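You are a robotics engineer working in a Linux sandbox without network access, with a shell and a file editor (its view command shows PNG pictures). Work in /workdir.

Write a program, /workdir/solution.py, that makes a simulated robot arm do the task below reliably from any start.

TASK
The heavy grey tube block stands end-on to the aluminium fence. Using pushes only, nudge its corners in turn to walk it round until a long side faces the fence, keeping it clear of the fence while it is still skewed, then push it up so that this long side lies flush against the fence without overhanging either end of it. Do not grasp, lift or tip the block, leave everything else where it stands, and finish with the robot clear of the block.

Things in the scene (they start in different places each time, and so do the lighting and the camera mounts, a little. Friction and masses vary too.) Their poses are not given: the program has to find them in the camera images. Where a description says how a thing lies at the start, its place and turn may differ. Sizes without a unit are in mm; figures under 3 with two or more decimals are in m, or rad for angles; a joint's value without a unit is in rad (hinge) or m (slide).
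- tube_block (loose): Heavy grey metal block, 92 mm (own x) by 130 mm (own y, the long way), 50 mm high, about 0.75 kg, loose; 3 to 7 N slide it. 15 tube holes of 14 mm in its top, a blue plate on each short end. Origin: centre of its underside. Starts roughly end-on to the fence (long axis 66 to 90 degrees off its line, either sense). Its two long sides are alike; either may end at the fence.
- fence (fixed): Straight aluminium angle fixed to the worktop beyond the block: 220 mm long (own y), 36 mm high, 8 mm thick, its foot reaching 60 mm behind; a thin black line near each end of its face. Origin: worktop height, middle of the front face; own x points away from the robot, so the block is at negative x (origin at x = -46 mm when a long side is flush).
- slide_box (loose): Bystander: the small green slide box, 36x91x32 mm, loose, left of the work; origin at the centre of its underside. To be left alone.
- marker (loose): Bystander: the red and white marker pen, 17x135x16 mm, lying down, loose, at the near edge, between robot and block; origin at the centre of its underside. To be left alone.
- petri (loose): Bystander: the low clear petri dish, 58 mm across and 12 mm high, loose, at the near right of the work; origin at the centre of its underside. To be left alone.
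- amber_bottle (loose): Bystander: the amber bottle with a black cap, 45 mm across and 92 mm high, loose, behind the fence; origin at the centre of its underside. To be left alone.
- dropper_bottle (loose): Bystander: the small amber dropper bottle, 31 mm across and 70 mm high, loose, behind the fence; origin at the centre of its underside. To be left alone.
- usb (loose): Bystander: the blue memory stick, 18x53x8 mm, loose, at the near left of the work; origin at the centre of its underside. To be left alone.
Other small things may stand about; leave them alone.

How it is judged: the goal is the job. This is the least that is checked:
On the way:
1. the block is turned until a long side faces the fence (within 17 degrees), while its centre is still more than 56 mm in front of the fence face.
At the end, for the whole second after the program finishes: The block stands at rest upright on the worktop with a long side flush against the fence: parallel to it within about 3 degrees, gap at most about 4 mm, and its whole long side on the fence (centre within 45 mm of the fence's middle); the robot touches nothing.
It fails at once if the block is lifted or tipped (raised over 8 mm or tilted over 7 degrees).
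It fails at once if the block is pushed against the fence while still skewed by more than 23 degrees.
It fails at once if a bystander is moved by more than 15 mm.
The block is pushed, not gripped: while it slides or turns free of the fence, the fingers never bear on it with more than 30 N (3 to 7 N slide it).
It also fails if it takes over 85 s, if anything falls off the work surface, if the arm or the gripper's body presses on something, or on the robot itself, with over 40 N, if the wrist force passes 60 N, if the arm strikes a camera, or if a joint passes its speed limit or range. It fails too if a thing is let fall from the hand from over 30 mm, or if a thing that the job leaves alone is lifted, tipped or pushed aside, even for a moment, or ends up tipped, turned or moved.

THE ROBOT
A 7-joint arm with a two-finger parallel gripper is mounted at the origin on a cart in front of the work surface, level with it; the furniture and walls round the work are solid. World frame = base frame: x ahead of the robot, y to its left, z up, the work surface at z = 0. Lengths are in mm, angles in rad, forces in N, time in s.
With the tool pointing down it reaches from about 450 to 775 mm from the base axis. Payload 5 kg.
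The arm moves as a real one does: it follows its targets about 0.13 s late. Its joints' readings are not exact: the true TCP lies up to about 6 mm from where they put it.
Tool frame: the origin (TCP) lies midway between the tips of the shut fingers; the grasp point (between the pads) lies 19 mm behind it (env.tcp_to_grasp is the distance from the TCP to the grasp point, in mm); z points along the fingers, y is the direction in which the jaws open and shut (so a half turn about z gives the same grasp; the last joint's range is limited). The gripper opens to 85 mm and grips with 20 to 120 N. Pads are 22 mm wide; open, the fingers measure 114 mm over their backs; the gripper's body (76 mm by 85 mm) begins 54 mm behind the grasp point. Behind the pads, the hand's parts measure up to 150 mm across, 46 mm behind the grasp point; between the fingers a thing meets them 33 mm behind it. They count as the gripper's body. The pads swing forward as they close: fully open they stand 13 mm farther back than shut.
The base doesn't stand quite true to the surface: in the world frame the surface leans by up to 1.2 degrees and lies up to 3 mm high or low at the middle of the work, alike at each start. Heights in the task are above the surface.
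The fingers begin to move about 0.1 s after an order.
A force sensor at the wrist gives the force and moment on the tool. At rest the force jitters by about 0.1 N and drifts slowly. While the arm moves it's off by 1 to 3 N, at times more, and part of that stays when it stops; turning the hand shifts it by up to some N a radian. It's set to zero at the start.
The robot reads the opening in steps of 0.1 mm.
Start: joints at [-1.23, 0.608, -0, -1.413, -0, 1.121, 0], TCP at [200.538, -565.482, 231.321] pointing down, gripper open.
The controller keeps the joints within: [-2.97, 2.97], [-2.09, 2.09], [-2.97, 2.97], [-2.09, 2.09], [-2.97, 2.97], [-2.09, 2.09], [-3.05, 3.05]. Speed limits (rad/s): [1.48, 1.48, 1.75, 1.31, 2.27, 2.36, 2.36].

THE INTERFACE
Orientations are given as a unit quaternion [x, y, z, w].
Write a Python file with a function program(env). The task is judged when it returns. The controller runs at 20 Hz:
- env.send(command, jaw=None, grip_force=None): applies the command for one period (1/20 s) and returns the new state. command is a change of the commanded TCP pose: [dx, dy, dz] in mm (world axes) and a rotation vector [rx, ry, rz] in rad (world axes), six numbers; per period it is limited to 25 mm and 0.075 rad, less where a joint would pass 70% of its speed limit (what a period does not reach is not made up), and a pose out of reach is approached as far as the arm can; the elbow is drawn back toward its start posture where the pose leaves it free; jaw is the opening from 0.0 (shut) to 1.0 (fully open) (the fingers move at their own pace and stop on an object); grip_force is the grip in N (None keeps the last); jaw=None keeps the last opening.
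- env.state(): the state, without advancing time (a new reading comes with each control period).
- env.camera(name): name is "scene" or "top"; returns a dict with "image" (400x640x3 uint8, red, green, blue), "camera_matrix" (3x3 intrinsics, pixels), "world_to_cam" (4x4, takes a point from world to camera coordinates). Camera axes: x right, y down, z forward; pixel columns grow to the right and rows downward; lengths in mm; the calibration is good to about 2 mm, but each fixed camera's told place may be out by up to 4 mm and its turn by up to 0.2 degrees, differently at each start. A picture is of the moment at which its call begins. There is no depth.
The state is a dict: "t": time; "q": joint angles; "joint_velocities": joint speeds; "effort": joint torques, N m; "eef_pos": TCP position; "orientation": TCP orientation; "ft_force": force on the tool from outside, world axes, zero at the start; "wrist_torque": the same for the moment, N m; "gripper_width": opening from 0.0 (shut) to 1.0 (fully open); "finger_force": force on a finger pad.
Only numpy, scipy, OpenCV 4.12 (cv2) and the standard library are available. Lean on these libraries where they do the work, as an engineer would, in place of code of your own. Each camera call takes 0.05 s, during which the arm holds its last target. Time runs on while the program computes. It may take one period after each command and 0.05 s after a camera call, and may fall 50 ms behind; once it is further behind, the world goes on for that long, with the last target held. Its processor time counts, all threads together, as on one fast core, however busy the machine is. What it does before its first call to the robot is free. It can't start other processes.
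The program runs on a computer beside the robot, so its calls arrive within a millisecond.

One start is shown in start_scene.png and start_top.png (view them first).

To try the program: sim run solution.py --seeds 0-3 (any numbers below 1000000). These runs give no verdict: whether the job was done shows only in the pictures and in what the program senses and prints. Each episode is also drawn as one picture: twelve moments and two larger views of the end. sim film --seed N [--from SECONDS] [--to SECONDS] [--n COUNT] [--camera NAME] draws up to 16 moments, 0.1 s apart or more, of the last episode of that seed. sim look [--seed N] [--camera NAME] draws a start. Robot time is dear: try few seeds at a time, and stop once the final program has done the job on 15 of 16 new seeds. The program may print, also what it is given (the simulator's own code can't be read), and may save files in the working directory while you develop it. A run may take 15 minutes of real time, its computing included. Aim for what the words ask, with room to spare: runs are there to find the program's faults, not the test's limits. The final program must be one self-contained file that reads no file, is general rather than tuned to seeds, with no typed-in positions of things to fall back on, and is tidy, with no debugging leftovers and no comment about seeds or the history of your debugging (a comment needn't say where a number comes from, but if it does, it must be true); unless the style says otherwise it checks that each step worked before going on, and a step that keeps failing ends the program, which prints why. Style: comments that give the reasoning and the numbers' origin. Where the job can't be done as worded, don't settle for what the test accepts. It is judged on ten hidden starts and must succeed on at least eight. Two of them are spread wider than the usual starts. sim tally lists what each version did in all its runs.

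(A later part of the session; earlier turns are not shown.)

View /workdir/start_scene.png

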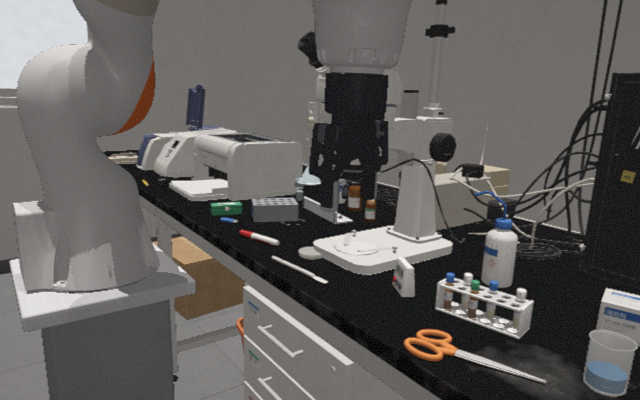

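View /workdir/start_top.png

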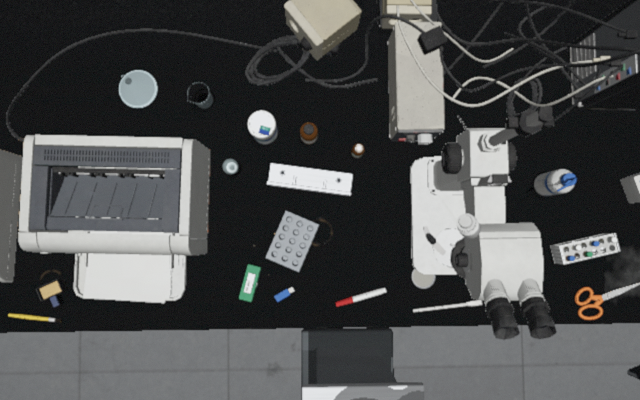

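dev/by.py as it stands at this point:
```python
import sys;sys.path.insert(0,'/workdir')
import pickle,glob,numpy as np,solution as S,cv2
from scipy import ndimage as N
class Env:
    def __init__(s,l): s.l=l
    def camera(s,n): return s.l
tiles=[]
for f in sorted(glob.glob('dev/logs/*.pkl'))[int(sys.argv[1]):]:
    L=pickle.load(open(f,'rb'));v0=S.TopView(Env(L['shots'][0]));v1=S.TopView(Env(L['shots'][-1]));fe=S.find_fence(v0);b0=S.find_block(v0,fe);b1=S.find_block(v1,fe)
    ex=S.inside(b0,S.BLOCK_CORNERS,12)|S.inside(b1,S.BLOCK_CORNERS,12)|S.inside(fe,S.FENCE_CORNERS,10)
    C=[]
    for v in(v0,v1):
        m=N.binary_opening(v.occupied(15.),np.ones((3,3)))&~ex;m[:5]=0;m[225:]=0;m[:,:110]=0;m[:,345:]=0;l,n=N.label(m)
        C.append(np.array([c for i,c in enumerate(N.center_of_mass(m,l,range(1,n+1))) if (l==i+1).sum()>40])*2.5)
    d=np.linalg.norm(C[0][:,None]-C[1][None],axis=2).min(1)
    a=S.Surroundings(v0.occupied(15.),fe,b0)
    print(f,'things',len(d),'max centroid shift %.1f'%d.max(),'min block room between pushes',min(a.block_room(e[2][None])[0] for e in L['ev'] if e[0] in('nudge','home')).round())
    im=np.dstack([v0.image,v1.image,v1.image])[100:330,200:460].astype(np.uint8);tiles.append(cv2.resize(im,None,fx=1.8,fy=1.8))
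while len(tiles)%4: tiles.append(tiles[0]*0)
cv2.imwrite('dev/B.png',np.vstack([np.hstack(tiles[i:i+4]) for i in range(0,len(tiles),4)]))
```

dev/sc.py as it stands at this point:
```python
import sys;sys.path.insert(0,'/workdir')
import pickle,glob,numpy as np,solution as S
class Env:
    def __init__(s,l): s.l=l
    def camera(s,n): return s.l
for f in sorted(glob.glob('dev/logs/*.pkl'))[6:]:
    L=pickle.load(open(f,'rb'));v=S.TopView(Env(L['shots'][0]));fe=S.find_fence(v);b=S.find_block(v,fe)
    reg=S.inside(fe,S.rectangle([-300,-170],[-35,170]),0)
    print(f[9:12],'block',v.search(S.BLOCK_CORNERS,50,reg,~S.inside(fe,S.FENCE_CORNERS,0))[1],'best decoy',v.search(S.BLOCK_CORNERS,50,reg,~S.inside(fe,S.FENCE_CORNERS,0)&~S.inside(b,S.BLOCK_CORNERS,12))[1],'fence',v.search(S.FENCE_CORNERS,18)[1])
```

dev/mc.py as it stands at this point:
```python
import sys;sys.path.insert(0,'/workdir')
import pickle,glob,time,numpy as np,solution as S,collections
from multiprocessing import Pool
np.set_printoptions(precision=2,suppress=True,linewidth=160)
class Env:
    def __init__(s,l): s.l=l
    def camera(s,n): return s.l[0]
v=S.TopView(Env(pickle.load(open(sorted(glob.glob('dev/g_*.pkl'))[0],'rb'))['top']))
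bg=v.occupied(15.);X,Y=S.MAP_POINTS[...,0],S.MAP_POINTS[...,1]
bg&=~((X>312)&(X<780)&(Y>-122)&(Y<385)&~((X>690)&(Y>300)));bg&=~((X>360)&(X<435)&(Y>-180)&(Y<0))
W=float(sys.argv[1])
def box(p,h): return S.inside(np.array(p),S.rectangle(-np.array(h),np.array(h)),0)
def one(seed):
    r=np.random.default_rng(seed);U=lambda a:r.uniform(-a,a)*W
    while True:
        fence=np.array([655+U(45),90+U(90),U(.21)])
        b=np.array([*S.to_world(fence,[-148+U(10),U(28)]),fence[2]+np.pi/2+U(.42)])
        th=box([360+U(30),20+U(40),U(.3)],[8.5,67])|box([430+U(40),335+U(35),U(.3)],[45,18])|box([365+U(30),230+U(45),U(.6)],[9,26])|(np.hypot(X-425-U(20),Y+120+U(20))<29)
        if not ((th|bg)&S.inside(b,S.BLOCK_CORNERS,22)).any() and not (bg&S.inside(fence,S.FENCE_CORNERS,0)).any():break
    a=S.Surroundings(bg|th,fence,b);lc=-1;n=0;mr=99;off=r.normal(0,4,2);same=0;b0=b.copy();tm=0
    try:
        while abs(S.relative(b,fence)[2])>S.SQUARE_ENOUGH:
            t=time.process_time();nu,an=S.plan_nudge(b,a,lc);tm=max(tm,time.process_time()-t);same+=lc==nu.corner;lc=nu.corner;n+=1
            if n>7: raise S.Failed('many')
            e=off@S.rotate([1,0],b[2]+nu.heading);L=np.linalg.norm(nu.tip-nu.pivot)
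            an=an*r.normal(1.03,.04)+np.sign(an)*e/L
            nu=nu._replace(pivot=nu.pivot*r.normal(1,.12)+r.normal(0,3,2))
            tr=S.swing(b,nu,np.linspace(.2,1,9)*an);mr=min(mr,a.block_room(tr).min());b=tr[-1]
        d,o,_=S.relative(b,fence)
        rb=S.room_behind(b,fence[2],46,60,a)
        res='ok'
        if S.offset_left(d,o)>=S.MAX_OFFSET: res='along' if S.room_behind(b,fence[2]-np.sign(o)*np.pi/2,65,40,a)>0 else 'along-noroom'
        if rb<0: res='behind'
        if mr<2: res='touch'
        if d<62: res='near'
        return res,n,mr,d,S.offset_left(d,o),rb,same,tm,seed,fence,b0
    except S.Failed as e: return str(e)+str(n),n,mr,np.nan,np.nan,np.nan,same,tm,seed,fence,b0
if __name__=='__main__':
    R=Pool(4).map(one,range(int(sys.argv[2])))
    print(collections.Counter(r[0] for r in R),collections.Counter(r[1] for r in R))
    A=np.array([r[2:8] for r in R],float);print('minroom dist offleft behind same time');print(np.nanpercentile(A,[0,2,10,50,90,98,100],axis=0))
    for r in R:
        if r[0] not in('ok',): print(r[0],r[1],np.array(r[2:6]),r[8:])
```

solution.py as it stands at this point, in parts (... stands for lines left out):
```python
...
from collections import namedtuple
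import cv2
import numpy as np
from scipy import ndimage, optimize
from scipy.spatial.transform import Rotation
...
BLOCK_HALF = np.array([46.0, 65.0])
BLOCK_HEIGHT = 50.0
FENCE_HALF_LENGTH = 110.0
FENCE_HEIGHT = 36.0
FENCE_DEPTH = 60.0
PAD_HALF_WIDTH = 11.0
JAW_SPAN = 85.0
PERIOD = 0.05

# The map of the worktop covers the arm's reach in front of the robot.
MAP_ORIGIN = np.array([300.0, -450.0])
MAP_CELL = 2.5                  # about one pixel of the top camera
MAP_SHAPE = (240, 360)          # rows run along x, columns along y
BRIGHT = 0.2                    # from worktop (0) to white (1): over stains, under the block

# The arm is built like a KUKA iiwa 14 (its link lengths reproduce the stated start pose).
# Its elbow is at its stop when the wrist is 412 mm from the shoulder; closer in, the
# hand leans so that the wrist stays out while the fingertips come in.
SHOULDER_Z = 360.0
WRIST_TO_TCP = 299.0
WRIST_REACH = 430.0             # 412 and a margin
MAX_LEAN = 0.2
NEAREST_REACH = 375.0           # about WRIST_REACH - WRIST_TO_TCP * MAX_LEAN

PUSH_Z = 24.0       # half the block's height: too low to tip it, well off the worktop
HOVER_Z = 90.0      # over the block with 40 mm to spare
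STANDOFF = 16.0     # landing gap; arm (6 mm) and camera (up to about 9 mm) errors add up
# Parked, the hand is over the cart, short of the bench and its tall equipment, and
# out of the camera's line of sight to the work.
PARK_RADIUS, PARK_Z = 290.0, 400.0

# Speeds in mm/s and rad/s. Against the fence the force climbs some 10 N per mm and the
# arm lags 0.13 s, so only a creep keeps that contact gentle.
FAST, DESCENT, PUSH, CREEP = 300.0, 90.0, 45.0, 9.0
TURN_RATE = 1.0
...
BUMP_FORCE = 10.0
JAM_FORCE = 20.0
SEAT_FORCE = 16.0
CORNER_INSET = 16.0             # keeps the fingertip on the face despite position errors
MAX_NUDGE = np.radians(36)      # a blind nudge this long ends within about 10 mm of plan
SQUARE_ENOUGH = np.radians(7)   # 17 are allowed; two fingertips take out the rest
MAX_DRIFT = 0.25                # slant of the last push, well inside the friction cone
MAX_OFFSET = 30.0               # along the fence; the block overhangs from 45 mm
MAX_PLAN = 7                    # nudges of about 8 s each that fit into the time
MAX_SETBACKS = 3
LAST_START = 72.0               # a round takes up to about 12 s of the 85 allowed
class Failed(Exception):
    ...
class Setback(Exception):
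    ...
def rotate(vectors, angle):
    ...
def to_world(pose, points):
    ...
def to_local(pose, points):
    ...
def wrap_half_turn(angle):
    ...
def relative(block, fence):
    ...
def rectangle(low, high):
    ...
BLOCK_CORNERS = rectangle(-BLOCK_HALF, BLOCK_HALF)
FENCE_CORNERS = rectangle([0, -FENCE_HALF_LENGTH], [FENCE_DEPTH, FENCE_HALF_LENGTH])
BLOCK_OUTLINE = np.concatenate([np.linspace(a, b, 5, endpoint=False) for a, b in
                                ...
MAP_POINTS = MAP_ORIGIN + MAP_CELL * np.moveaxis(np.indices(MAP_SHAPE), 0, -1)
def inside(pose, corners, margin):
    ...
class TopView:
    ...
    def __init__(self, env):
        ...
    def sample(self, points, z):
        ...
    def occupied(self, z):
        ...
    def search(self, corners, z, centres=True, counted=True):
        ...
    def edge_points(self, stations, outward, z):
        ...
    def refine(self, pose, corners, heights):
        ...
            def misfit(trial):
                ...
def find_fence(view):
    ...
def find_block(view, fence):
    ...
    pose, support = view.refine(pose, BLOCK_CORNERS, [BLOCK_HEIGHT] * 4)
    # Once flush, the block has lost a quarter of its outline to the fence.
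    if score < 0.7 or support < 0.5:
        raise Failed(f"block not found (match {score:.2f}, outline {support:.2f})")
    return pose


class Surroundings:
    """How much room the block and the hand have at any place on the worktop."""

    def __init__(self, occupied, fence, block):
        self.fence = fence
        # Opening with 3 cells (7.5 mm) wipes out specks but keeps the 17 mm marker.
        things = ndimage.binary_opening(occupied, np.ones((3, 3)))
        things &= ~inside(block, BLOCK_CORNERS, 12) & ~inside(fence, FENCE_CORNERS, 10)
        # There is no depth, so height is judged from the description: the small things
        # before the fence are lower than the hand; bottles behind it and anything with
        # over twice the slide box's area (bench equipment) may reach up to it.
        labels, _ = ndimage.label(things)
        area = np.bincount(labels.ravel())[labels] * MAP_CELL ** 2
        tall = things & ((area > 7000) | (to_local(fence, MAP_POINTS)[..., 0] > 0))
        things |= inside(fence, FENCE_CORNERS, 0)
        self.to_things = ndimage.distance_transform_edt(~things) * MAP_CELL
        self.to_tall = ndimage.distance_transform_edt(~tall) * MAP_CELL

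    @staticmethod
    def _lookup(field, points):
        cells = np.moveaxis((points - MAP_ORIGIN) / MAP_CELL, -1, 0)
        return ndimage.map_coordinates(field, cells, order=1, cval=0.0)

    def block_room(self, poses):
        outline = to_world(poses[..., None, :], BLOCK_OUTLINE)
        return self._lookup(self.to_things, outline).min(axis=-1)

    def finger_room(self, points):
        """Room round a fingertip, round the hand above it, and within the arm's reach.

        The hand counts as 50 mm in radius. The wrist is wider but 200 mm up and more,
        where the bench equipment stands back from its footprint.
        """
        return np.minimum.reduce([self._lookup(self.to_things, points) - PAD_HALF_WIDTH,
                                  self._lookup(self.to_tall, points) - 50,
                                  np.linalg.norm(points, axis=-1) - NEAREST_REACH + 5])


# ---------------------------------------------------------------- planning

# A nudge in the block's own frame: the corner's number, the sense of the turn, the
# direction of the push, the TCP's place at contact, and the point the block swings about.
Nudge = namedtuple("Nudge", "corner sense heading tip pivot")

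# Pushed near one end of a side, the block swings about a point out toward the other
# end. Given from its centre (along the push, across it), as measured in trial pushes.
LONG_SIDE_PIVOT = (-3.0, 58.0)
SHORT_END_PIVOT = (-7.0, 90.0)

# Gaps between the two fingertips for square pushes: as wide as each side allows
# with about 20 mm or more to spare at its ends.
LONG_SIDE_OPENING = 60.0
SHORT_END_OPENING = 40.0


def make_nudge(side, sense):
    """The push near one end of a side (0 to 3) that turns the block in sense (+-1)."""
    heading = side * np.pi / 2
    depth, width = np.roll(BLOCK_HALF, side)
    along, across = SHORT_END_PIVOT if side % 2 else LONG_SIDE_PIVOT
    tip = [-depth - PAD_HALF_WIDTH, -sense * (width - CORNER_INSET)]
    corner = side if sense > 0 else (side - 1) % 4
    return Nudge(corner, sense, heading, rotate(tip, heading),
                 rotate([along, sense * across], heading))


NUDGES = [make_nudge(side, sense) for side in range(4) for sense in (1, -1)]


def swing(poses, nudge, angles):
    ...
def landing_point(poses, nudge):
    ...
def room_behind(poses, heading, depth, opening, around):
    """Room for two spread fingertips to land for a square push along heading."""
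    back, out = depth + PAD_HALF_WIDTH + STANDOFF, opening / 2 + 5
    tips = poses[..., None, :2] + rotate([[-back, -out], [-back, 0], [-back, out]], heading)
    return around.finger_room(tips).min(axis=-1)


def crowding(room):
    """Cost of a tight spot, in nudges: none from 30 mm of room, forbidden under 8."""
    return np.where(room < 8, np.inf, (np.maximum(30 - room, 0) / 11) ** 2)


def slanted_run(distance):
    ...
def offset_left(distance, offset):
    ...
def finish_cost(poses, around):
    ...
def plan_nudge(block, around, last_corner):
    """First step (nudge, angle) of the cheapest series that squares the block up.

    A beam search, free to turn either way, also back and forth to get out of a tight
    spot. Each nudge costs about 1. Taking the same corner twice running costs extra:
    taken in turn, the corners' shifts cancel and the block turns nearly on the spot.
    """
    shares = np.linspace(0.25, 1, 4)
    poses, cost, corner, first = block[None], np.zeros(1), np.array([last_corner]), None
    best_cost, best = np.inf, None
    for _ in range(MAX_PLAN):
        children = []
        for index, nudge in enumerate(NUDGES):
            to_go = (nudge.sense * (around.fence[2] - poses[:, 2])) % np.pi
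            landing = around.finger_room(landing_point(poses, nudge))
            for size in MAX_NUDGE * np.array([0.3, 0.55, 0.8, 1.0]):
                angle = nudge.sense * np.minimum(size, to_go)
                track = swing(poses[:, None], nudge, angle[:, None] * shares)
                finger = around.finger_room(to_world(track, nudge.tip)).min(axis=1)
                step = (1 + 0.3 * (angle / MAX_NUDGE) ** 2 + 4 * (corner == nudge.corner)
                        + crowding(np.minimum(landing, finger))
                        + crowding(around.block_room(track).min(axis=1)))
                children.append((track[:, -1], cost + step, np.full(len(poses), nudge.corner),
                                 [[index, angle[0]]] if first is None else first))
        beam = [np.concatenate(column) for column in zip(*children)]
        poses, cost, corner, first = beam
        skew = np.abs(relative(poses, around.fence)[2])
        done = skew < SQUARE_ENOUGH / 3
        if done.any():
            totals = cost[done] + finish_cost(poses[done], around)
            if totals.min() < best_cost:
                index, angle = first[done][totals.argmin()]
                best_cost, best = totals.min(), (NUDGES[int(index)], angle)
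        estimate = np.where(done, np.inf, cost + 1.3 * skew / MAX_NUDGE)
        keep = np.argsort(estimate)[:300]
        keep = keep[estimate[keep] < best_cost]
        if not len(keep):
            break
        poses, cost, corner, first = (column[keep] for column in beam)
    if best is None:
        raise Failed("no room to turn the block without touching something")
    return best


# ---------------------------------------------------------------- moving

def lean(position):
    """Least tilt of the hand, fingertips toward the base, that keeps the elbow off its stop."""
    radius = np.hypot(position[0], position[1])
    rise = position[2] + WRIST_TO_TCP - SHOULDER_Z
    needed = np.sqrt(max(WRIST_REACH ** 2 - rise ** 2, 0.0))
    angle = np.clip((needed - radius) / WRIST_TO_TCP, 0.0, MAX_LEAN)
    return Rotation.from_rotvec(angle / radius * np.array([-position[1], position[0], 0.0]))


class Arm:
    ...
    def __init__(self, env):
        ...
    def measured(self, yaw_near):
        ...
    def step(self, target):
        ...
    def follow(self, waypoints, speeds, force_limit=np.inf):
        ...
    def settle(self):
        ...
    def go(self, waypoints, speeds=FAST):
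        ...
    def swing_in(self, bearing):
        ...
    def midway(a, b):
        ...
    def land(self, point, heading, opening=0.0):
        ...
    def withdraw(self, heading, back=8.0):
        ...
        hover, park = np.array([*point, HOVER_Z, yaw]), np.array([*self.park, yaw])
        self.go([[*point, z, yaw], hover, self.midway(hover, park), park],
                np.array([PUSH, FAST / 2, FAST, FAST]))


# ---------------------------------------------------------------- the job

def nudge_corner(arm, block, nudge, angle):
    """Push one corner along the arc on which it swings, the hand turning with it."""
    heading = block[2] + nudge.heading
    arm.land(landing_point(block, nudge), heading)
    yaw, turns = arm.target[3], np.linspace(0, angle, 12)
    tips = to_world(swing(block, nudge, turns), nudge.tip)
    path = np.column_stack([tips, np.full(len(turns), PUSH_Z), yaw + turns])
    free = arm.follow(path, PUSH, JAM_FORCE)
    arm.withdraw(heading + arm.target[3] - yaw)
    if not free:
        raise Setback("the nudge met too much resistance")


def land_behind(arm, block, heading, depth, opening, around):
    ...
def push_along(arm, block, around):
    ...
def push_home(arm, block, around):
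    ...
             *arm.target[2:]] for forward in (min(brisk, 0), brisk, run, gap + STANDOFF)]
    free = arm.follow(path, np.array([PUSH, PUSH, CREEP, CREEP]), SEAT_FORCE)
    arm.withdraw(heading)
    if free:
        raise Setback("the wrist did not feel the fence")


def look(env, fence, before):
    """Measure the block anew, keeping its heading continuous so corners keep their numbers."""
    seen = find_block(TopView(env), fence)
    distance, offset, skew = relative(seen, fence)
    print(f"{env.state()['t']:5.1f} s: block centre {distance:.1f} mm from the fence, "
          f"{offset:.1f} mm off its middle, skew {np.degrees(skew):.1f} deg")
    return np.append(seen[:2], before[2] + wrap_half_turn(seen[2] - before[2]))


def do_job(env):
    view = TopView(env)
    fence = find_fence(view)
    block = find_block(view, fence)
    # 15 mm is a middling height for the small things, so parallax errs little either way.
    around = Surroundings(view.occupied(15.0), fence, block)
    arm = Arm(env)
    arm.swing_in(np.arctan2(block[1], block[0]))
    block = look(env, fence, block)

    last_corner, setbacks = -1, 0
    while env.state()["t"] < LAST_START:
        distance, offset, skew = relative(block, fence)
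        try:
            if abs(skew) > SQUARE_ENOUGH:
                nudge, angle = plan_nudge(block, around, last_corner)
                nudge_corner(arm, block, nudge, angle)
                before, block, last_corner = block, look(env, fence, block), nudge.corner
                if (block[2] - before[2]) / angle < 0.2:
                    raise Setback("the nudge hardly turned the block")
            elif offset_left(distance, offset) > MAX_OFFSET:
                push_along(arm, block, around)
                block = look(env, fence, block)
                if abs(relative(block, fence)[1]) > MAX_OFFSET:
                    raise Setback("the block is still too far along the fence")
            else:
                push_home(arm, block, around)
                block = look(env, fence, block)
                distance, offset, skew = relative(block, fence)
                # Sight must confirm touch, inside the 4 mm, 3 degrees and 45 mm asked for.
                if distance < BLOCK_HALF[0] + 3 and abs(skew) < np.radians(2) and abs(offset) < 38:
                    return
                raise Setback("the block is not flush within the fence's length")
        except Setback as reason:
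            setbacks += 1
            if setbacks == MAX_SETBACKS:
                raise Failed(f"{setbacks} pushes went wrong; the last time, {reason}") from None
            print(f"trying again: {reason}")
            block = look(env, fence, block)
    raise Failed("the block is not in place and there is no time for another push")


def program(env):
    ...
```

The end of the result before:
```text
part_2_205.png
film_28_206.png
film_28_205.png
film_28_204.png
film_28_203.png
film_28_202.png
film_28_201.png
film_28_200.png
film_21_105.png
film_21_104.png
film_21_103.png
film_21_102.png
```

```bash
cd /workdir; sed -i 's/im=np.dstack(\[v0.image,v1.image,v1.image\])/im=np.clip(30+210*np.dstack([v0.image,v1.image,v1.image]),0,255)/' dev/by.py; python3 dev/by.py 15 >/dev/null
```

View /workdir/dev/B.png

View /workdir/pics/film_28_205.png

View /workdir/pics/film_28_202.png

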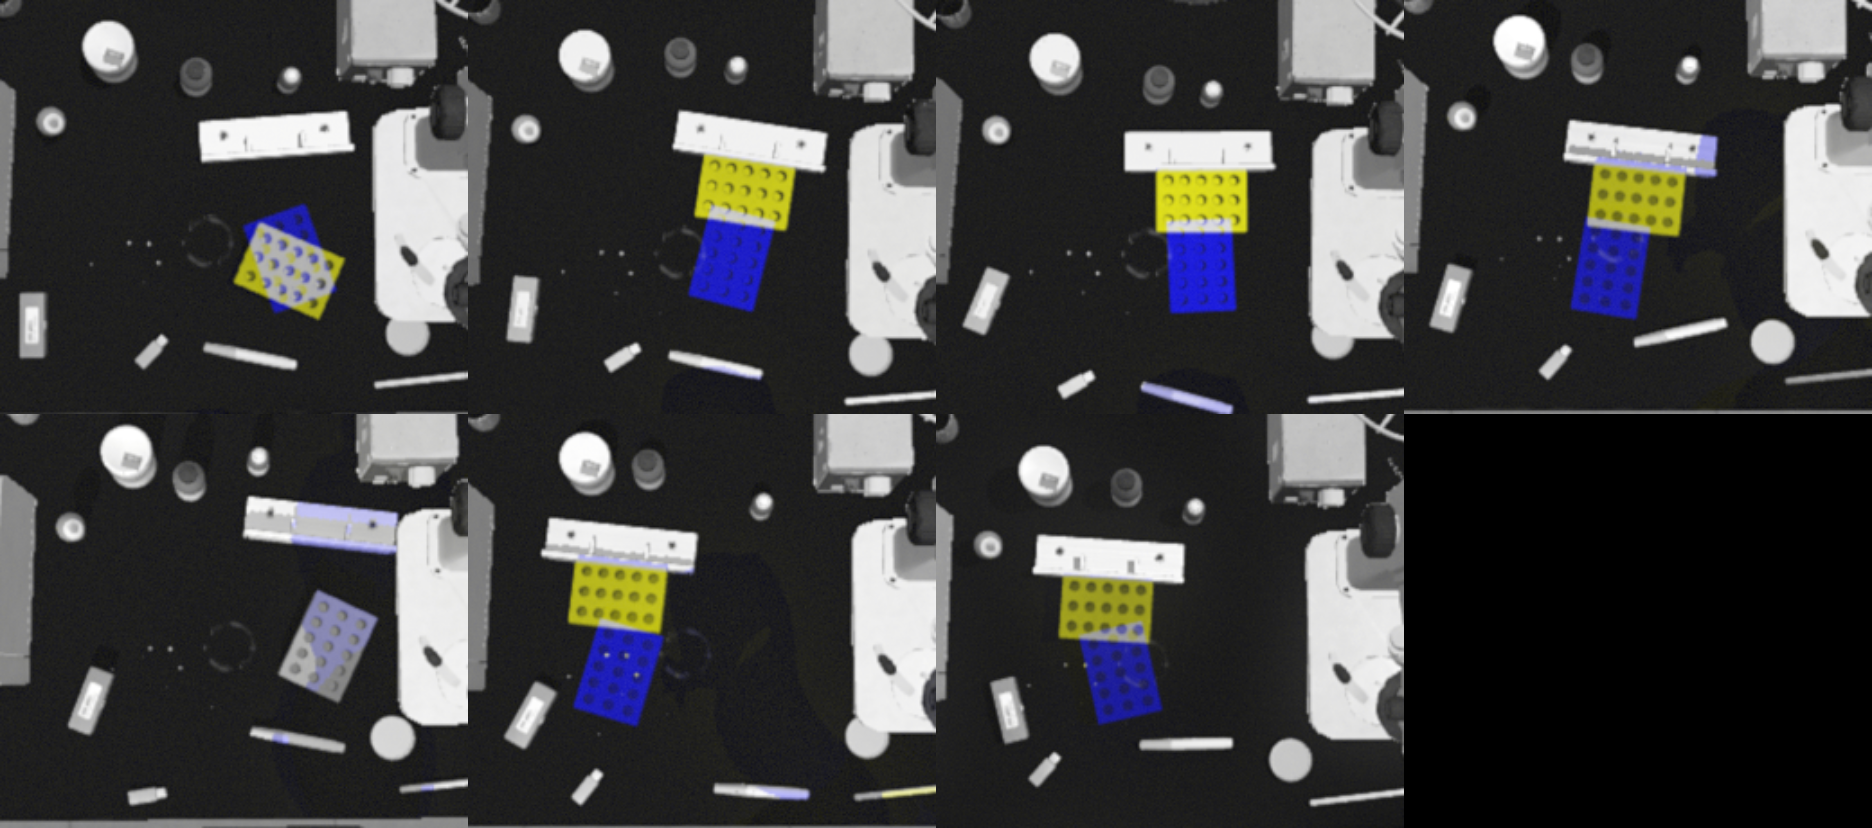

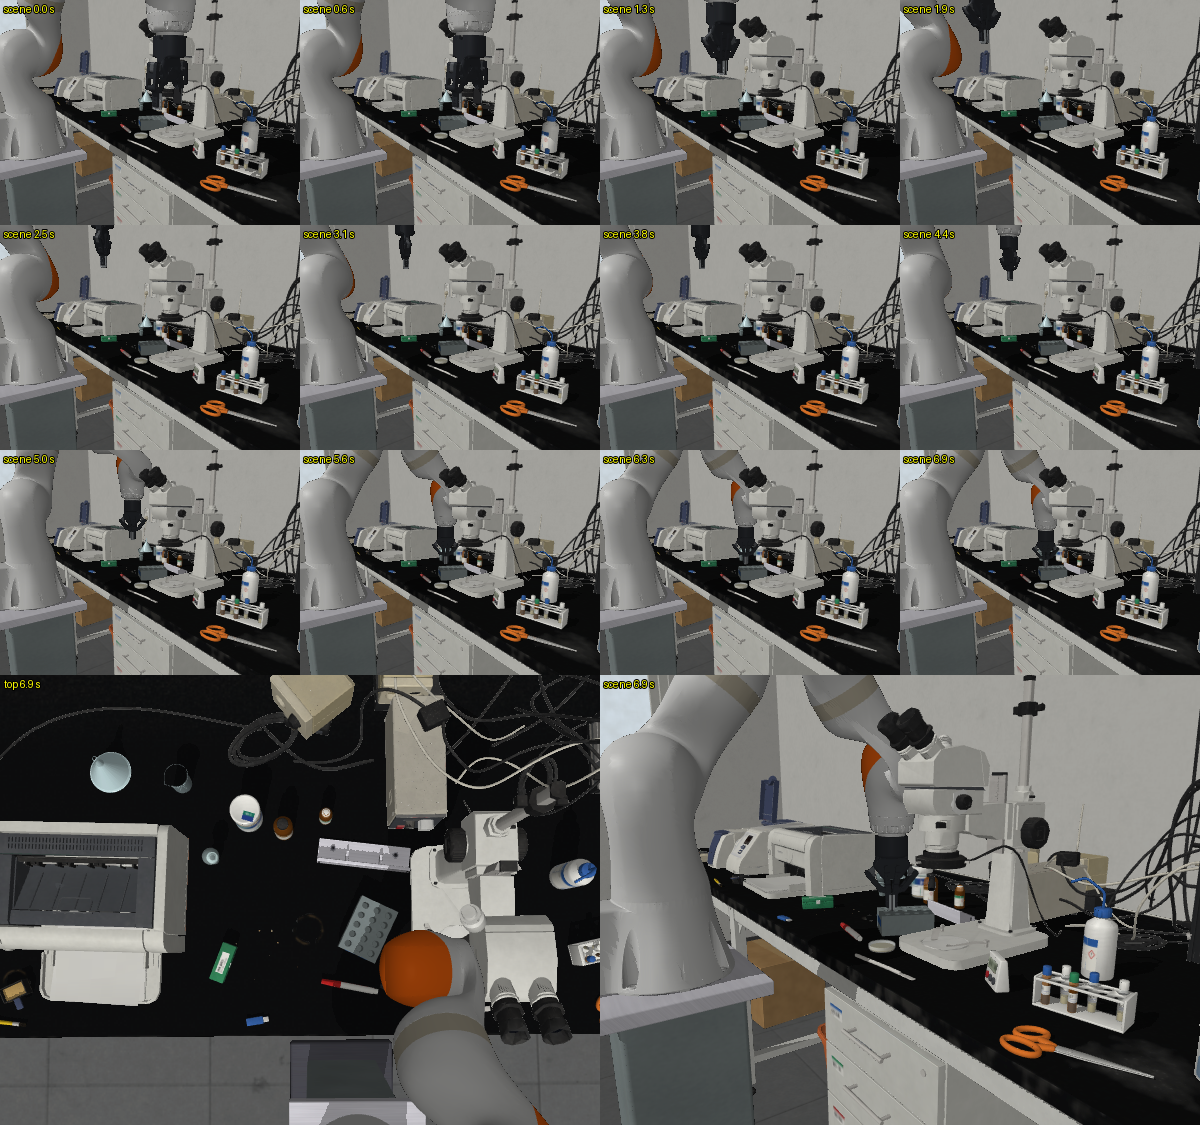

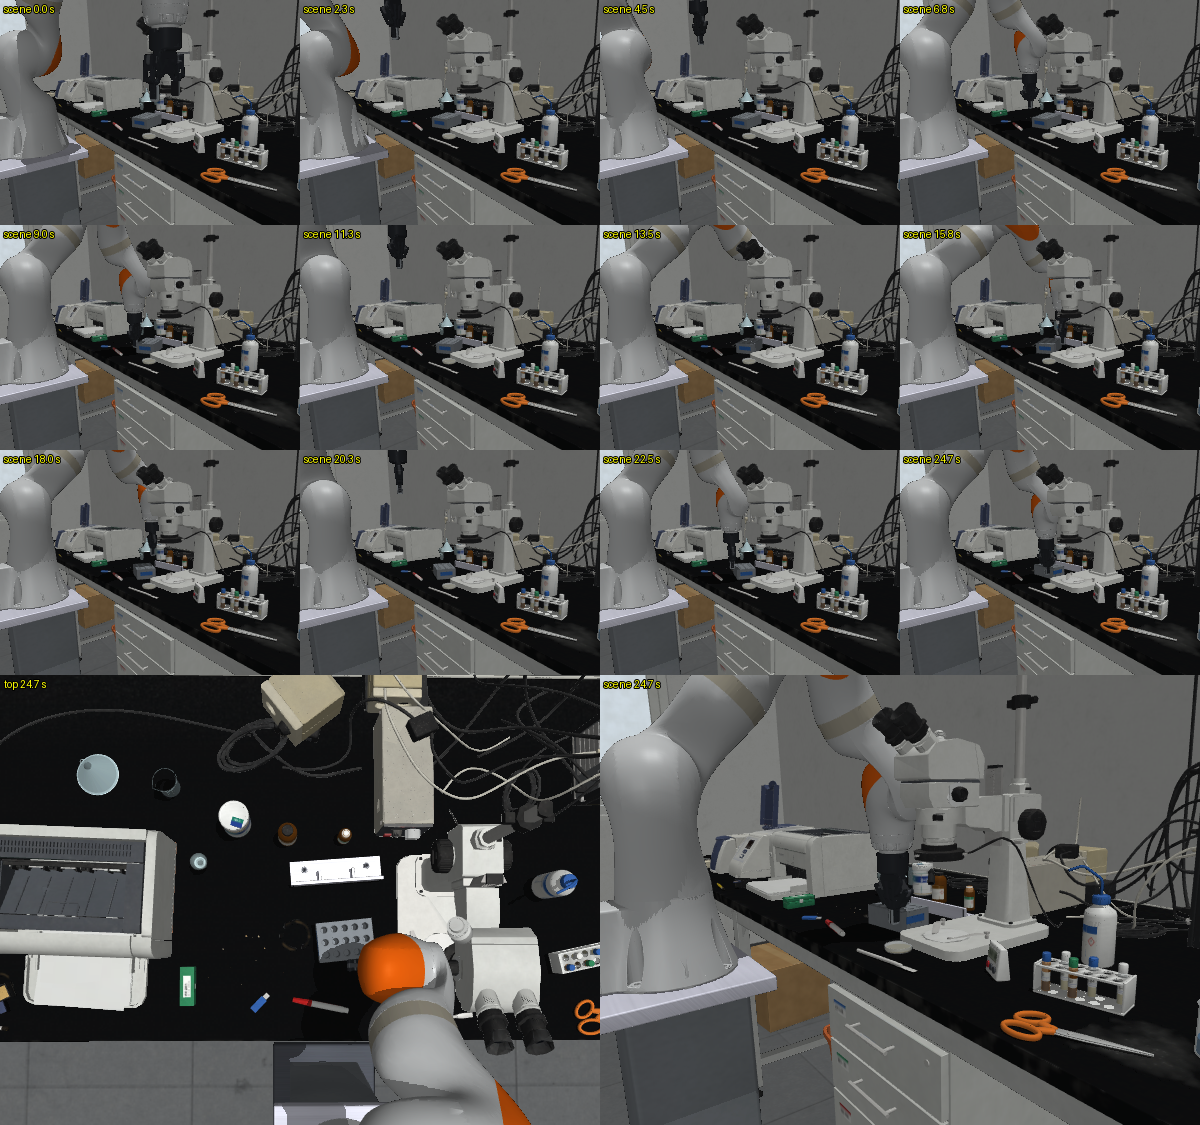

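```bash
cd /workdir; cp solution.py dev/v_prev2.py; python3 - <<'E'
s=open('solution.py').read()
def rep(a,b):
    global s
    assert s.count(a)==1,a
    s=s.replace(a,b)
def between(a,b,new):
    global s
    i=s.index(a);j=s.index(b,i);s=s[:i]+new+s[j:]
between("# The arm is built like","PUSH_Z =",'''# The arm is built like a KUKA iiwa 14 (its link lengths reproduce the stated start pose).
# The hand may lean, so that the fingertips get to places where the wrist can't be:
# close to the base, or beside tall equipment. A lean is the sine of the tilt, as a
# vector from the fingertips toward the wrist.
WRIST_TO_TCP = 299.0
MAX_LEAN = 0.22
WRIST_REACH = 430.0     # the elbow is at its stop with the wrist 412 mm from the shoulder
# The wrist housing bulges about 110 mm from its centre, but at that height the bench
# equipment stands some 35 mm back from its footprint; 10 mm more are for errors.
WRIST_RADIUS = 85.0
AMPLE_ROOM = 30.0       # three times what a nudge may go astray

''')
between("class Surroundings:","# ---------------------------------------------------------------- planning",'''class Surroundings:
    """How much room the block and the hand have at any place on the worktop."""

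    def __init__(self, occupied, fence, block):
        self.fence = fence
        # Opening with 3 cells (7.5 mm) wipes out specks but keeps the 17 mm marker.
        things = ndimage.binary_opening(occupied, np.ones((3, 3)))
        things &= ~inside(block, BLOCK_CORNERS, 12) & ~inside(fence, FENCE_CORNERS, 10)
        # There is no depth, so height is judged from the description. The small things
        # before the fence are lower than the hand. The bottles behind it reach up to the
        # hand. What holds a disc wider than the 58 mm petri dish is bench equipment and
        # may reach up to the wrist; its black knobs are closed over first.
        bottles = things & (to_local(fence, MAP_POINTS)[..., 0] > 0)
        equipment = things.astype(np.uint8)
        for operation, cells in ((cv2.MORPH_CLOSE, 7), (cv2.MORPH_OPEN, 29)):
            disc = cv2.getStructuringElement(cv2.MORPH_ELLIPSE, (cells, cells))
            equipment = cv2.morphologyEx(equipment, operation, disc)
        self.to_things, self.to_bottles, self.to_equipment = (
            ndimage.distance_transform_edt(~mask) * MAP_CELL
            for mask in (things | inside(fence, FENCE_CORNERS, 0), bottles, equipment > 0))

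        # Where the wrist should be for fingertips in each cell: moved straight away from
        # equipment until it has ample room, then out to where the elbow can put it.
        away = np.stack(np.gradient(ndimage.gaussian_filter(self.to_equipment, 6), MAP_CELL), -1)
        lacking = np.maximum(WRIST_RADIUS + AMPLE_ROOM - self.to_equipment, 0)
        wrist = MAP_POINTS + away * lacking[..., None]
        wrist *= np.maximum(WRIST_REACH / np.linalg.norm(wrist, axis=-1, keepdims=True), 1)
        leans = (wrist - MAP_POINTS) / WRIST_TO_TCP
        leans /= np.maximum(np.linalg.norm(leans, axis=-1, keepdims=True) / MAX_LEAN, 1)
        self.leans = np.moveaxis(leans, -1, 0)

        # Room for the whole hand is the least of: the fingertip's; the knuckles' (65 mm
        # out, or 43 toward equipment, from which the hand leans away); the wrist's; and
        # the reach's (ample at WRIST_REACH, none at the elbow's stop).
        wrist = MAP_POINTS + leans * WRIST_TO_TCP
        self.hand_map = np.minimum.reduce([
            self.to_things - PAD_HALF_WIDTH, self.to_bottles - 65, self.to_equipment - 43,
            self._lookup(self.to_equipment, wrist) - WRIST_RADIUS,
            AMPLE_ROOM + 2 * (np.linalg.norm(wrist, axis=-1) - WRIST_REACH)])

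    @staticmethod
    def _lookup(field, points):
        cells = np.moveaxis((points - MAP_ORIGIN) / MAP_CELL, -1, 0)
        return ndimage.map_coordinates(field, cells, order=1, cval=0.0)

    def block_room(self, poses):
        outline = to_world(poses[..., None, :], BLOCK_OUTLINE)
        return self._lookup(self.to_things, outline).min(axis=-1)

    def hand_room(self, points):
        return self._lookup(self.hand_map, points)

    def stances(self, points, headings):
        """Waypoints for the fingers to push at points along headings."""
        headings = np.broadcast_to(headings, len(points))
        leans = np.column_stack([self._lookup(field, points) for field in self.leans])
        # Fingers that lean over the block meet its top edge first, so the tips hang back.
        forward = rotate([1, 0], headings)
        over = np.maximum((leans * forward).sum(axis=1, keepdims=True), 0)
        tips = points - forward * over * (BLOCK_HEIGHT - PUSH_Z)
        return np.column_stack([tips, np.full(len(points), PUSH_Z), headings, leans])


''')
s=s.replace("around.finger_room(","around.hand_room(")
rep('''none from 30 mm of room, forbidden under 8."""
    return np.where(room < 8, np.inf, (np.maximum(30 - room, 0) / 11) ** 2)''','''none with ample room, forbidden under 8 mm."""
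    return np.where(room < 8, np.inf, (np.maximum(AMPLE_ROOM - room, 0) / 11) ** 2)''')
between("def lean(position):","def look(env",'''def tilt(lean):
    """The rotation that tips an upright hand over by lean."""
    angle = np.arcsin(np.hypot(*lean))
    return Rotation.from_rotvec(np.array([-lean[1], lean[0], 0.0]) / np.sinc(angle / np.pi))


def at_height(waypoint, z):
    return np.array([*waypoint[:2], z, *waypoint[3:]])


class Arm:
    """Moves the downward-pointing tool through waypoints (x, y, z, yaw, lean x, lean y)."""

    def __init__(self, env):
        self.env = env
        self.jaw = 0.0
        self.park = None
        self.state = env.state()
        self.target, self.attitude = self.measured(0.0)

    def measured(self, yaw_near):
        """The arm's reported waypoint and full orientation."""
        attitude = Rotation.from_quat(self.state["orientation"])
        lean = attitude.apply([0, 0, -1])[:2]
        axis = (tilt(lean).inv() * attitude).apply([1, 0, 0])
        yaw = np.arctan2(axis[1], axis[0])
        yaw += 2 * np.pi * np.round((yaw_near - yaw) / (2 * np.pi))
        return np.array([*self.state["eef_pos"], yaw, *lean]), attitude

    def step(self, target):
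        attitude = tilt(target[4:]) * Rotation.from_euler("xz", [np.pi, target[3]])
        turn = (attitude * self.attitude.inv()).as_rotvec()
        self.state = self.env.send([*(target - self.target)[:3], *turn], jaw=self.jaw)
        self.target, self.attitude = np.array(target), attitude

    def follow(self, waypoints, speeds, force_limit=np.inf):
        """Run through the waypoints; returns False if the force limit ended the move."""
        # The sensor's zero shifts as the hand turns, so forces count from the move's start.
        rest = np.array(self.state["ft_force"])
        path = np.vstack([self.target, waypoints])
        legs = np.diff(path, axis=0)
        times = np.maximum(np.linalg.norm(legs[:, :3], axis=1) / speeds,
                           np.linalg.norm(legs[:, 3:], axis=1) / TURN_RATE)
        times = np.append(0, np.cumsum(times + 1e-6))
        ticks = PERIOD * np.arange(-1, np.ceil(times[-1] / PERIOD) + 3)
        samples = np.column_stack([np.interp(ticks, times, column) for column in path.T])
        # A moving average over five periods ramps the speed and rounds the corners.
        for target in ndimage.uniform_filter1d(samples, 5, axis=0, mode="nearest"):
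            self.step(target)
            if np.linalg.norm(self.state["ft_force"] - rest) > force_limit:
                # The target runs 0.13 s ahead of the arm: take that lead back at once.
                self.step(self.measured(target[3])[0])
                return False
        return True

    def settle(self):
        """Wait in free air until the arm is still, and take up where it really is."""
        for _ in range(12):
            self.step(self.target)
            if np.abs(self.state["joint_velocities"]).max() < 0.01:
                break
        self.target, self.attitude = self.measured(self.target[3])

    def go(self, waypoints, speeds=FAST):
        """A move in free air. The controller drops what it can't do in time, so check."""
        goal = np.array(waypoints[-1], float)
        for _ in range(3):
            self.follow(waypoints, speeds)
            self.settle()
            error = goal - self.target
            if np.linalg.norm(error[:3]) < 1.5 and np.linalg.norm(error[3:]) < 0.01:
                return
            waypoints, speeds = [goal], FAST / 2
        raise Failed(f"the arm can't reach {goal[:3].round()}")

    def swing_in(self, bearing):
        """Draw the hand in over the cart, then swing round to face the work."""
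        start = np.arctan2(self.target[1], self.target[0])
        arc = [[*rotate([PARK_RADIUS, 0], a), PARK_Z, self.target[3] + a - start, 0, 0]
               for a in np.linspace(start, bearing, 20)]
        # 0.85 rad/s is under 70 % of the first joint's speed limit.
        self.go(arc, np.array([FAST] + [0.85 * PARK_RADIUS] * 19))
        self.park = self.target[:3].copy()

    @staticmethod
    def midway(a, b):
        """Via point between park and work, bowed outward to keep the elbow off its stop."""
        via = (a + b) / 2
        via[:2] *= max(1.0, 395 / np.linalg.norm(via[:2]))
        return via

    def push(self, stances, speeds, force_limit, opening=0.0):
        """Land at the first stance, push through the rest, and park again.

        The fingers' narrow edges face the push. Returns False if the force limit ended it.
        """
        # Of the two equal grips take the nearer, unless that leaves the last joint (which
        # stops at 3.05 rad) too little for a nudge (0.63), a lean and the way back.
        heading = stances[0, 3]
        yaw = self.target[3] + wrap_half_turn(heading - self.target[3])
        twist = yaw - np.arctan2(stances[0, 1], stances[0, 0])
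        if abs(twist) > 1.6:
            yaw -= np.sign(twist) * np.pi
        path = stances + [0, 0, 0, yaw - heading, 0, 0]

        self.jaw = opening / JAW_SPAN
        hover = at_height(path[0], HOVER_Z)
        self.go([self.midway(self.target, hover), hover])
        if not self.follow(path[:1], DESCENT, BUMP_FORCE):
            self.withdraw([0, 0])
            raise Setback("the fingers met something on the way down")
        free = self.follow(path[1:], speeds, force_limit)
        # Back off first, so that the rising pads don't drag the block up.
        self.withdraw(rotate([-8, 0], heading + self.target[3] - yaw))
        return free

    def withdraw(self, step_back):
        """Step back, rise, and park out of the camera's way."""
        clear = self.target + [*step_back, 0, 0, 0, 0]
        hover, park = at_height(clear, HOVER_Z), np.array([*self.park, clear[3], 0, 0])
        self.go([clear, hover, self.midway(hover, park), park],
                np.array([PUSH, FAST / 2, FAST, FAST]))


# ---------------------------------------------------------------- the job

def nudge_corner(arm, block, nudge, angle, around):
    """Push one corner along the arc on which it swings, the hand turning with it."""
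    turns = np.linspace(0, angle, 12)
    points = np.vstack([landing_point(block, nudge),
                        to_world(swing(block, nudge, turns), nudge.tip)])
    headings = block[2] + nudge.heading + np.append(0, turns)
    if not arm.push(around.stances(points, headings), PUSH, JAM_FORCE):
        raise Setback("the nudge met too much resistance")


def square_push(block, heading, depth, opening, moves, around):
    """Stances for two spread fingertips: land behind the block, then shift it by moves.

    depth is from the pushed side to the block's centre; moves are (forward, leftward).
    """
    if room_behind(block, heading, depth, opening, around) < 0:
        raise Failed("no room for the fingers behind the block")
    steps = np.array([(-STANDOFF, 0), *moves]) - [depth + PAD_HALF_WIDTH, 0]
    return around.stances(block[:2] + rotate(steps, heading), heading)


def push_along(arm, block, around):
    """Shift the squared-up block to the fence's middle by pushing on a short end."""
    offset = relative(block, around.fence)[1]
    heading = around.fence[2] - np.sign(offset) * np.pi / 2
    stances = square_push(block, heading, BLOCK_HALF[1], SHORT_END_OPENING,
                          [(0, 0), (abs(offset), 0)], around)
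    if not arm.push(stances, PUSH, JAM_FORCE, SHORT_END_OPENING):
        raise Setback("the sideways push met too much resistance")


def push_home(arm, block, around):
    """Push the block up until the wrist feels it seat against the fence.

    Two fingertips hold the block square, even when the push slants toward the middle.
    """
    distance, offset, _ = relative(block, around.fence)
    gap, run = distance - BLOCK_HALF[0], slanted_run(distance)
    slant = np.clip(-offset / max(run, 1.0), -MAX_DRIFT, MAX_DRIFT)
    # The fence may come as early or late as the position errors allow (STANDOFF), so
    # the creep starts well before it is due and may go on past it.
    brisk = max(gap - STANDOFF - 6, -STANDOFF)
    moves = [(forward, slant * np.clip(forward, 0, run))
             for forward in (min(brisk, 0), brisk, run, gap + STANDOFF)]
    stances = square_push(block, around.fence[2], BLOCK_HALF[0], LONG_SIDE_OPENING, moves, around)
    if arm.push(stances, np.array([PUSH, PUSH, CREEP, CREEP]), SEAT_FORCE, LONG_SIDE_OPENING):
        raise Setback("the wrist did not feel the fence")


''')
rep("nudge_corner(arm, block, nudge, angle)\n","nudge_corner(arm, block, nudge, angle, around)\n")
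open('solution.py','w').write(s)
E
cat > dev/maps.py <<'E'
import sys;sys.path.insert(0,'/workdir')
import pickle,glob,numpy as np,solution as S,cv2
np.set_printoptions(precision=2,suppress=True,linewidth=170)
class Env:
    def __init__(s,l): s.l=l
    def camera(s,n): return s.l
o=[]
for f in sorted(glob.glob('dev/logs/*.pkl'))[6:]:
    L=pickle.load(open(f,'rb'));v=S.TopView(Env(L['shots'][0]));fe=S.find_fence(v);b=S.find_block(v,fe);a=S.Surroundings(v.occupied(15.),fe,b)
    m=np.clip(30+200*v.sample(S.MAP_POINTS,15),0,255);im=np.dstack([m,m,m]);im[a.to_equipment==0]*=[.5,.5,1];im[a.hand_map>=8,1]+=40;im[a.hand_map>=29.9,0]+=90
    o.append(np.clip(im,0,255)[::-1,::-1].astype(np.uint8))
    W=S.MAP_POINTS+np.moveaxis(a.leans,0,-1)*299;ok=(a.hand_map>=8)&(S.MAP_POINTS[...,0]<680)&(S.MAP_POINTS[...,1]>-130)
    print(f[9:12],'block',b[:2].round(),'min wrist y allowed',W[ok][:,1].min().round(),'for x in 430..600',W[ok&(W[...,0]>430)&(W[...,0]<600)][:,1].min().round(),end=' plan: ');lc=-1
    while abs(S.relative(b,fe)[2])>S.SQUARE_ENOUGH:
        n,an=S.plan_nudge(b,a,lc);lc=n.corner;print((lc,round(np.degrees(an)),int(S.landing_point(b,n)[1])),end='');b=S.swing(b,n,np.array(an))
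    print(np.array(S.relative(b,fe)[:2]).round())
cv2.imwrite('dev/G.png',cv2.resize(np.vstack([np.hstack(o[i:i+4]) for i in range(0,16,4)]),None,fx=1.35,fy=1.35))
E
sed -i 's/fence=np.array(\[655+U(45),90+U(90),U(.21)\])/fence=np.array([655+U(45),100+U(120),U(.21)])/' dev/mc.py
export OMP_NUM_THREADS=1; python3 dev/maps.py;  python3 dev/mc.py 1 400; python3 dev/mc.py 1.4 400
```

View /workdir/dev/G.png

```text
006 block [495.  33.] min wrist y allowed -41.0 for x in 430..600 -17.0 plan: (2, 29, -34)(1, 29, -18)(3, 36, 191)[136.   0.]
007 block [461.  69.] min wrist y allowed -47.0 for x in 430..600 -22.0 plan: (2, -36, 136)(0, -33, -68)[124.   5.]
008 block [545.  96.] min wrist y allowed -47.0 for x in 430..600 -23.0 plan: (2, 29, 22)(0, 20, 164)(3, 29, 196)[147.  -1.]
009 block [538.  82.] min wrist y allowed -53.0 for x in 430..600 -29.0 plan: (2, 36, 17)(0, 35, 131)[125.  26.]
010 block [505.  20.] min wrist y allowed -48.0 for x in 430..600 -24.0 plan: (0, -11, -16)(3, -36, -33)(2, -36, 143)[130.  10.]
011 block [557. -15.] min wrist y allowed -38.0 for x in 430..600 -15.0 plan: (2, -36, -18)(1, -36, -59)(3, -25, 18)[189.   7.]
012 block [496. 244.] min wrist y allowed -39.0 for x in 430..600 -17.0 plan: (0, -11, 276)(3, -36, 301)(1, 11, 259)(0, -20, 280)(2, -36, 82)[121. -14.]
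013 block [491.  58.] min wrist y allowed -45.0 for x in 430..600 -22.0 plan: (3, -36, -2)(1, -20, 99)(2, -29, 174)[139.  -5.]
014 block [493.  75.] min wrist y allowed -41.0 for x in 430..600 -16.0 plan: (0, 36, 146)(2, 29, 14)(1, 23, -37)[153.  -1.]
015 block [530.  -7.] min wrist y allowed -53.0 for x in 430..600 -27.0 plan: (2, 20, -58)(0, 29, 34)(2, 26, 12)[162.   1.]
016 block [543.  34.] min wrist y allowed -53.0 for x in 430..600 -28.0 plan: (1, -29, 94)(3, -29, -12)(1, -26, 1)[159.  -9.]
017 block [535.  35.] min wrist y allowed -44.0 for x in 430..600 -21.0 plan: (2, 29, -34)(3, 29, 136)(0, 29, 18)[153. -11.]
018 block [505. 127.] min wrist y allowed -44.0 for x in 430..600 -19.0 plan: (0, 20, 47)(2, 29, 209)(3, 20, 39)(1, 24, 241)[126.  11.]
019 block [548. -28.] min wrist y allowed -47.0 for x in 430..600 -23.0 plan: (3, -36, -72)(1, -35, -11)[158.  -6.]
020 block [527. 204.] min wrist y allowed -44.0 for x in 430..600 -22.0 plan: (2, -29, 259)(0, -20, 90)(3, -29, 218)[106. -11.]
021 block [535. 143.] min wrist y allowed -53.0 for x in 430..600 -26.0 plan: (0, 36, 203)(1, 36, 23)[101.  -1.]
Counter({'ok': 396, 'no room to turn the block without touching something0': 3, 'along': 1}) Counter({3: 262, 2: 126, 4: 9, 0: 3})
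minroom dist offleft behind same time
[[ 18.81  86.91   0.    16.77   0.     0.  ]
 [ 22.4   94.87   0.    23.8    0.     0.01]
 [ 27.23 105.51   0.    29.95   0.     0.01]
 [ 44.17 138.7    0.    48.71   0.     0.07]
 [ 65.26 173.88   1.71  84.87   0.     0.1 ]
 [ 79.7  191.69  10.1  105.14   0.     0.1 ]
 [ 99.   223.11  39.84 121.56   0.     0.13]]
no room to turn the block without touching something0 0 [99. nan nan nan] (79, array([692.76,  -2.81,   0.18]), array([542.04, -53.35,   1.43]))
no room to turn the block without touching something0 0 [99. nan nan nan] (83, array([638.48,  -9.29,   0.05]), array([487.33, -26.32,   1.41]))
no room to turn the block without touching something0 0 [99. nan nan nan] (215, array([691.99,  -8.97,   0.21]), array([553.79, -36.74,   1.42]))
along 2 [23.71 95.52 39.84 56.32] (329, array([631.44,  44.19,  -0.13]), array([494.09,  59.98,   1.62]))
Counter({'ok': 395, 'no room to turn the block without touching something0': 3, 'along-noroom': 1, 'along': 1}) Counter({2: 201, 3: 188, 4: 6, 0: 3, 5: 2})
minroom dist offleft behind same time
[[ 14.08  88.84   0.    15.42   0.     0.  ]
 [ 20.19  97.02   0.    24.61   0.     0.01]
 [ 26.83 104.64   0.    29.77   0.     0.02]
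 [ 44.67 132.81   0.    46.44   0.     0.03]
 [ 67.8  174.99   3.12  94.66   0.     0.1 ]
 [ 78.   193.72  16.58 112.3    0.     0.11]
 [ 99.   223.3   45.83 135.69   0.     0.38]]
no room to turn the block without touching something0 0 [99. nan nan nan] (17, array([698.48, -13.91,   0.03]), array([547.63, -41.4 ,   1.47]))
along-noroom 3 [ 18.34 100.08  31.67  27.27] (22, array([605.  ,  56.01,   0.24]), array([464.3 ,  -4.27,   1.31]))
along 2 [ 40.43 150.62  45.83  29.9 ] (176, array([706.51, -18.24,   0.25]), array([566.92, -28.38,   1.66]))
no room to turn the block without touching something0 0 [99. nan nan nan] (238, array([624.33,   2.48,   0.12]), array([488.22, -48.75,   1.49]))
no room to turn the block without touching something0 0 [99. nan nan nan] (271, array([711.63,  13.39,   0.18]), array([574.54, -49.85,   1.52]))
```

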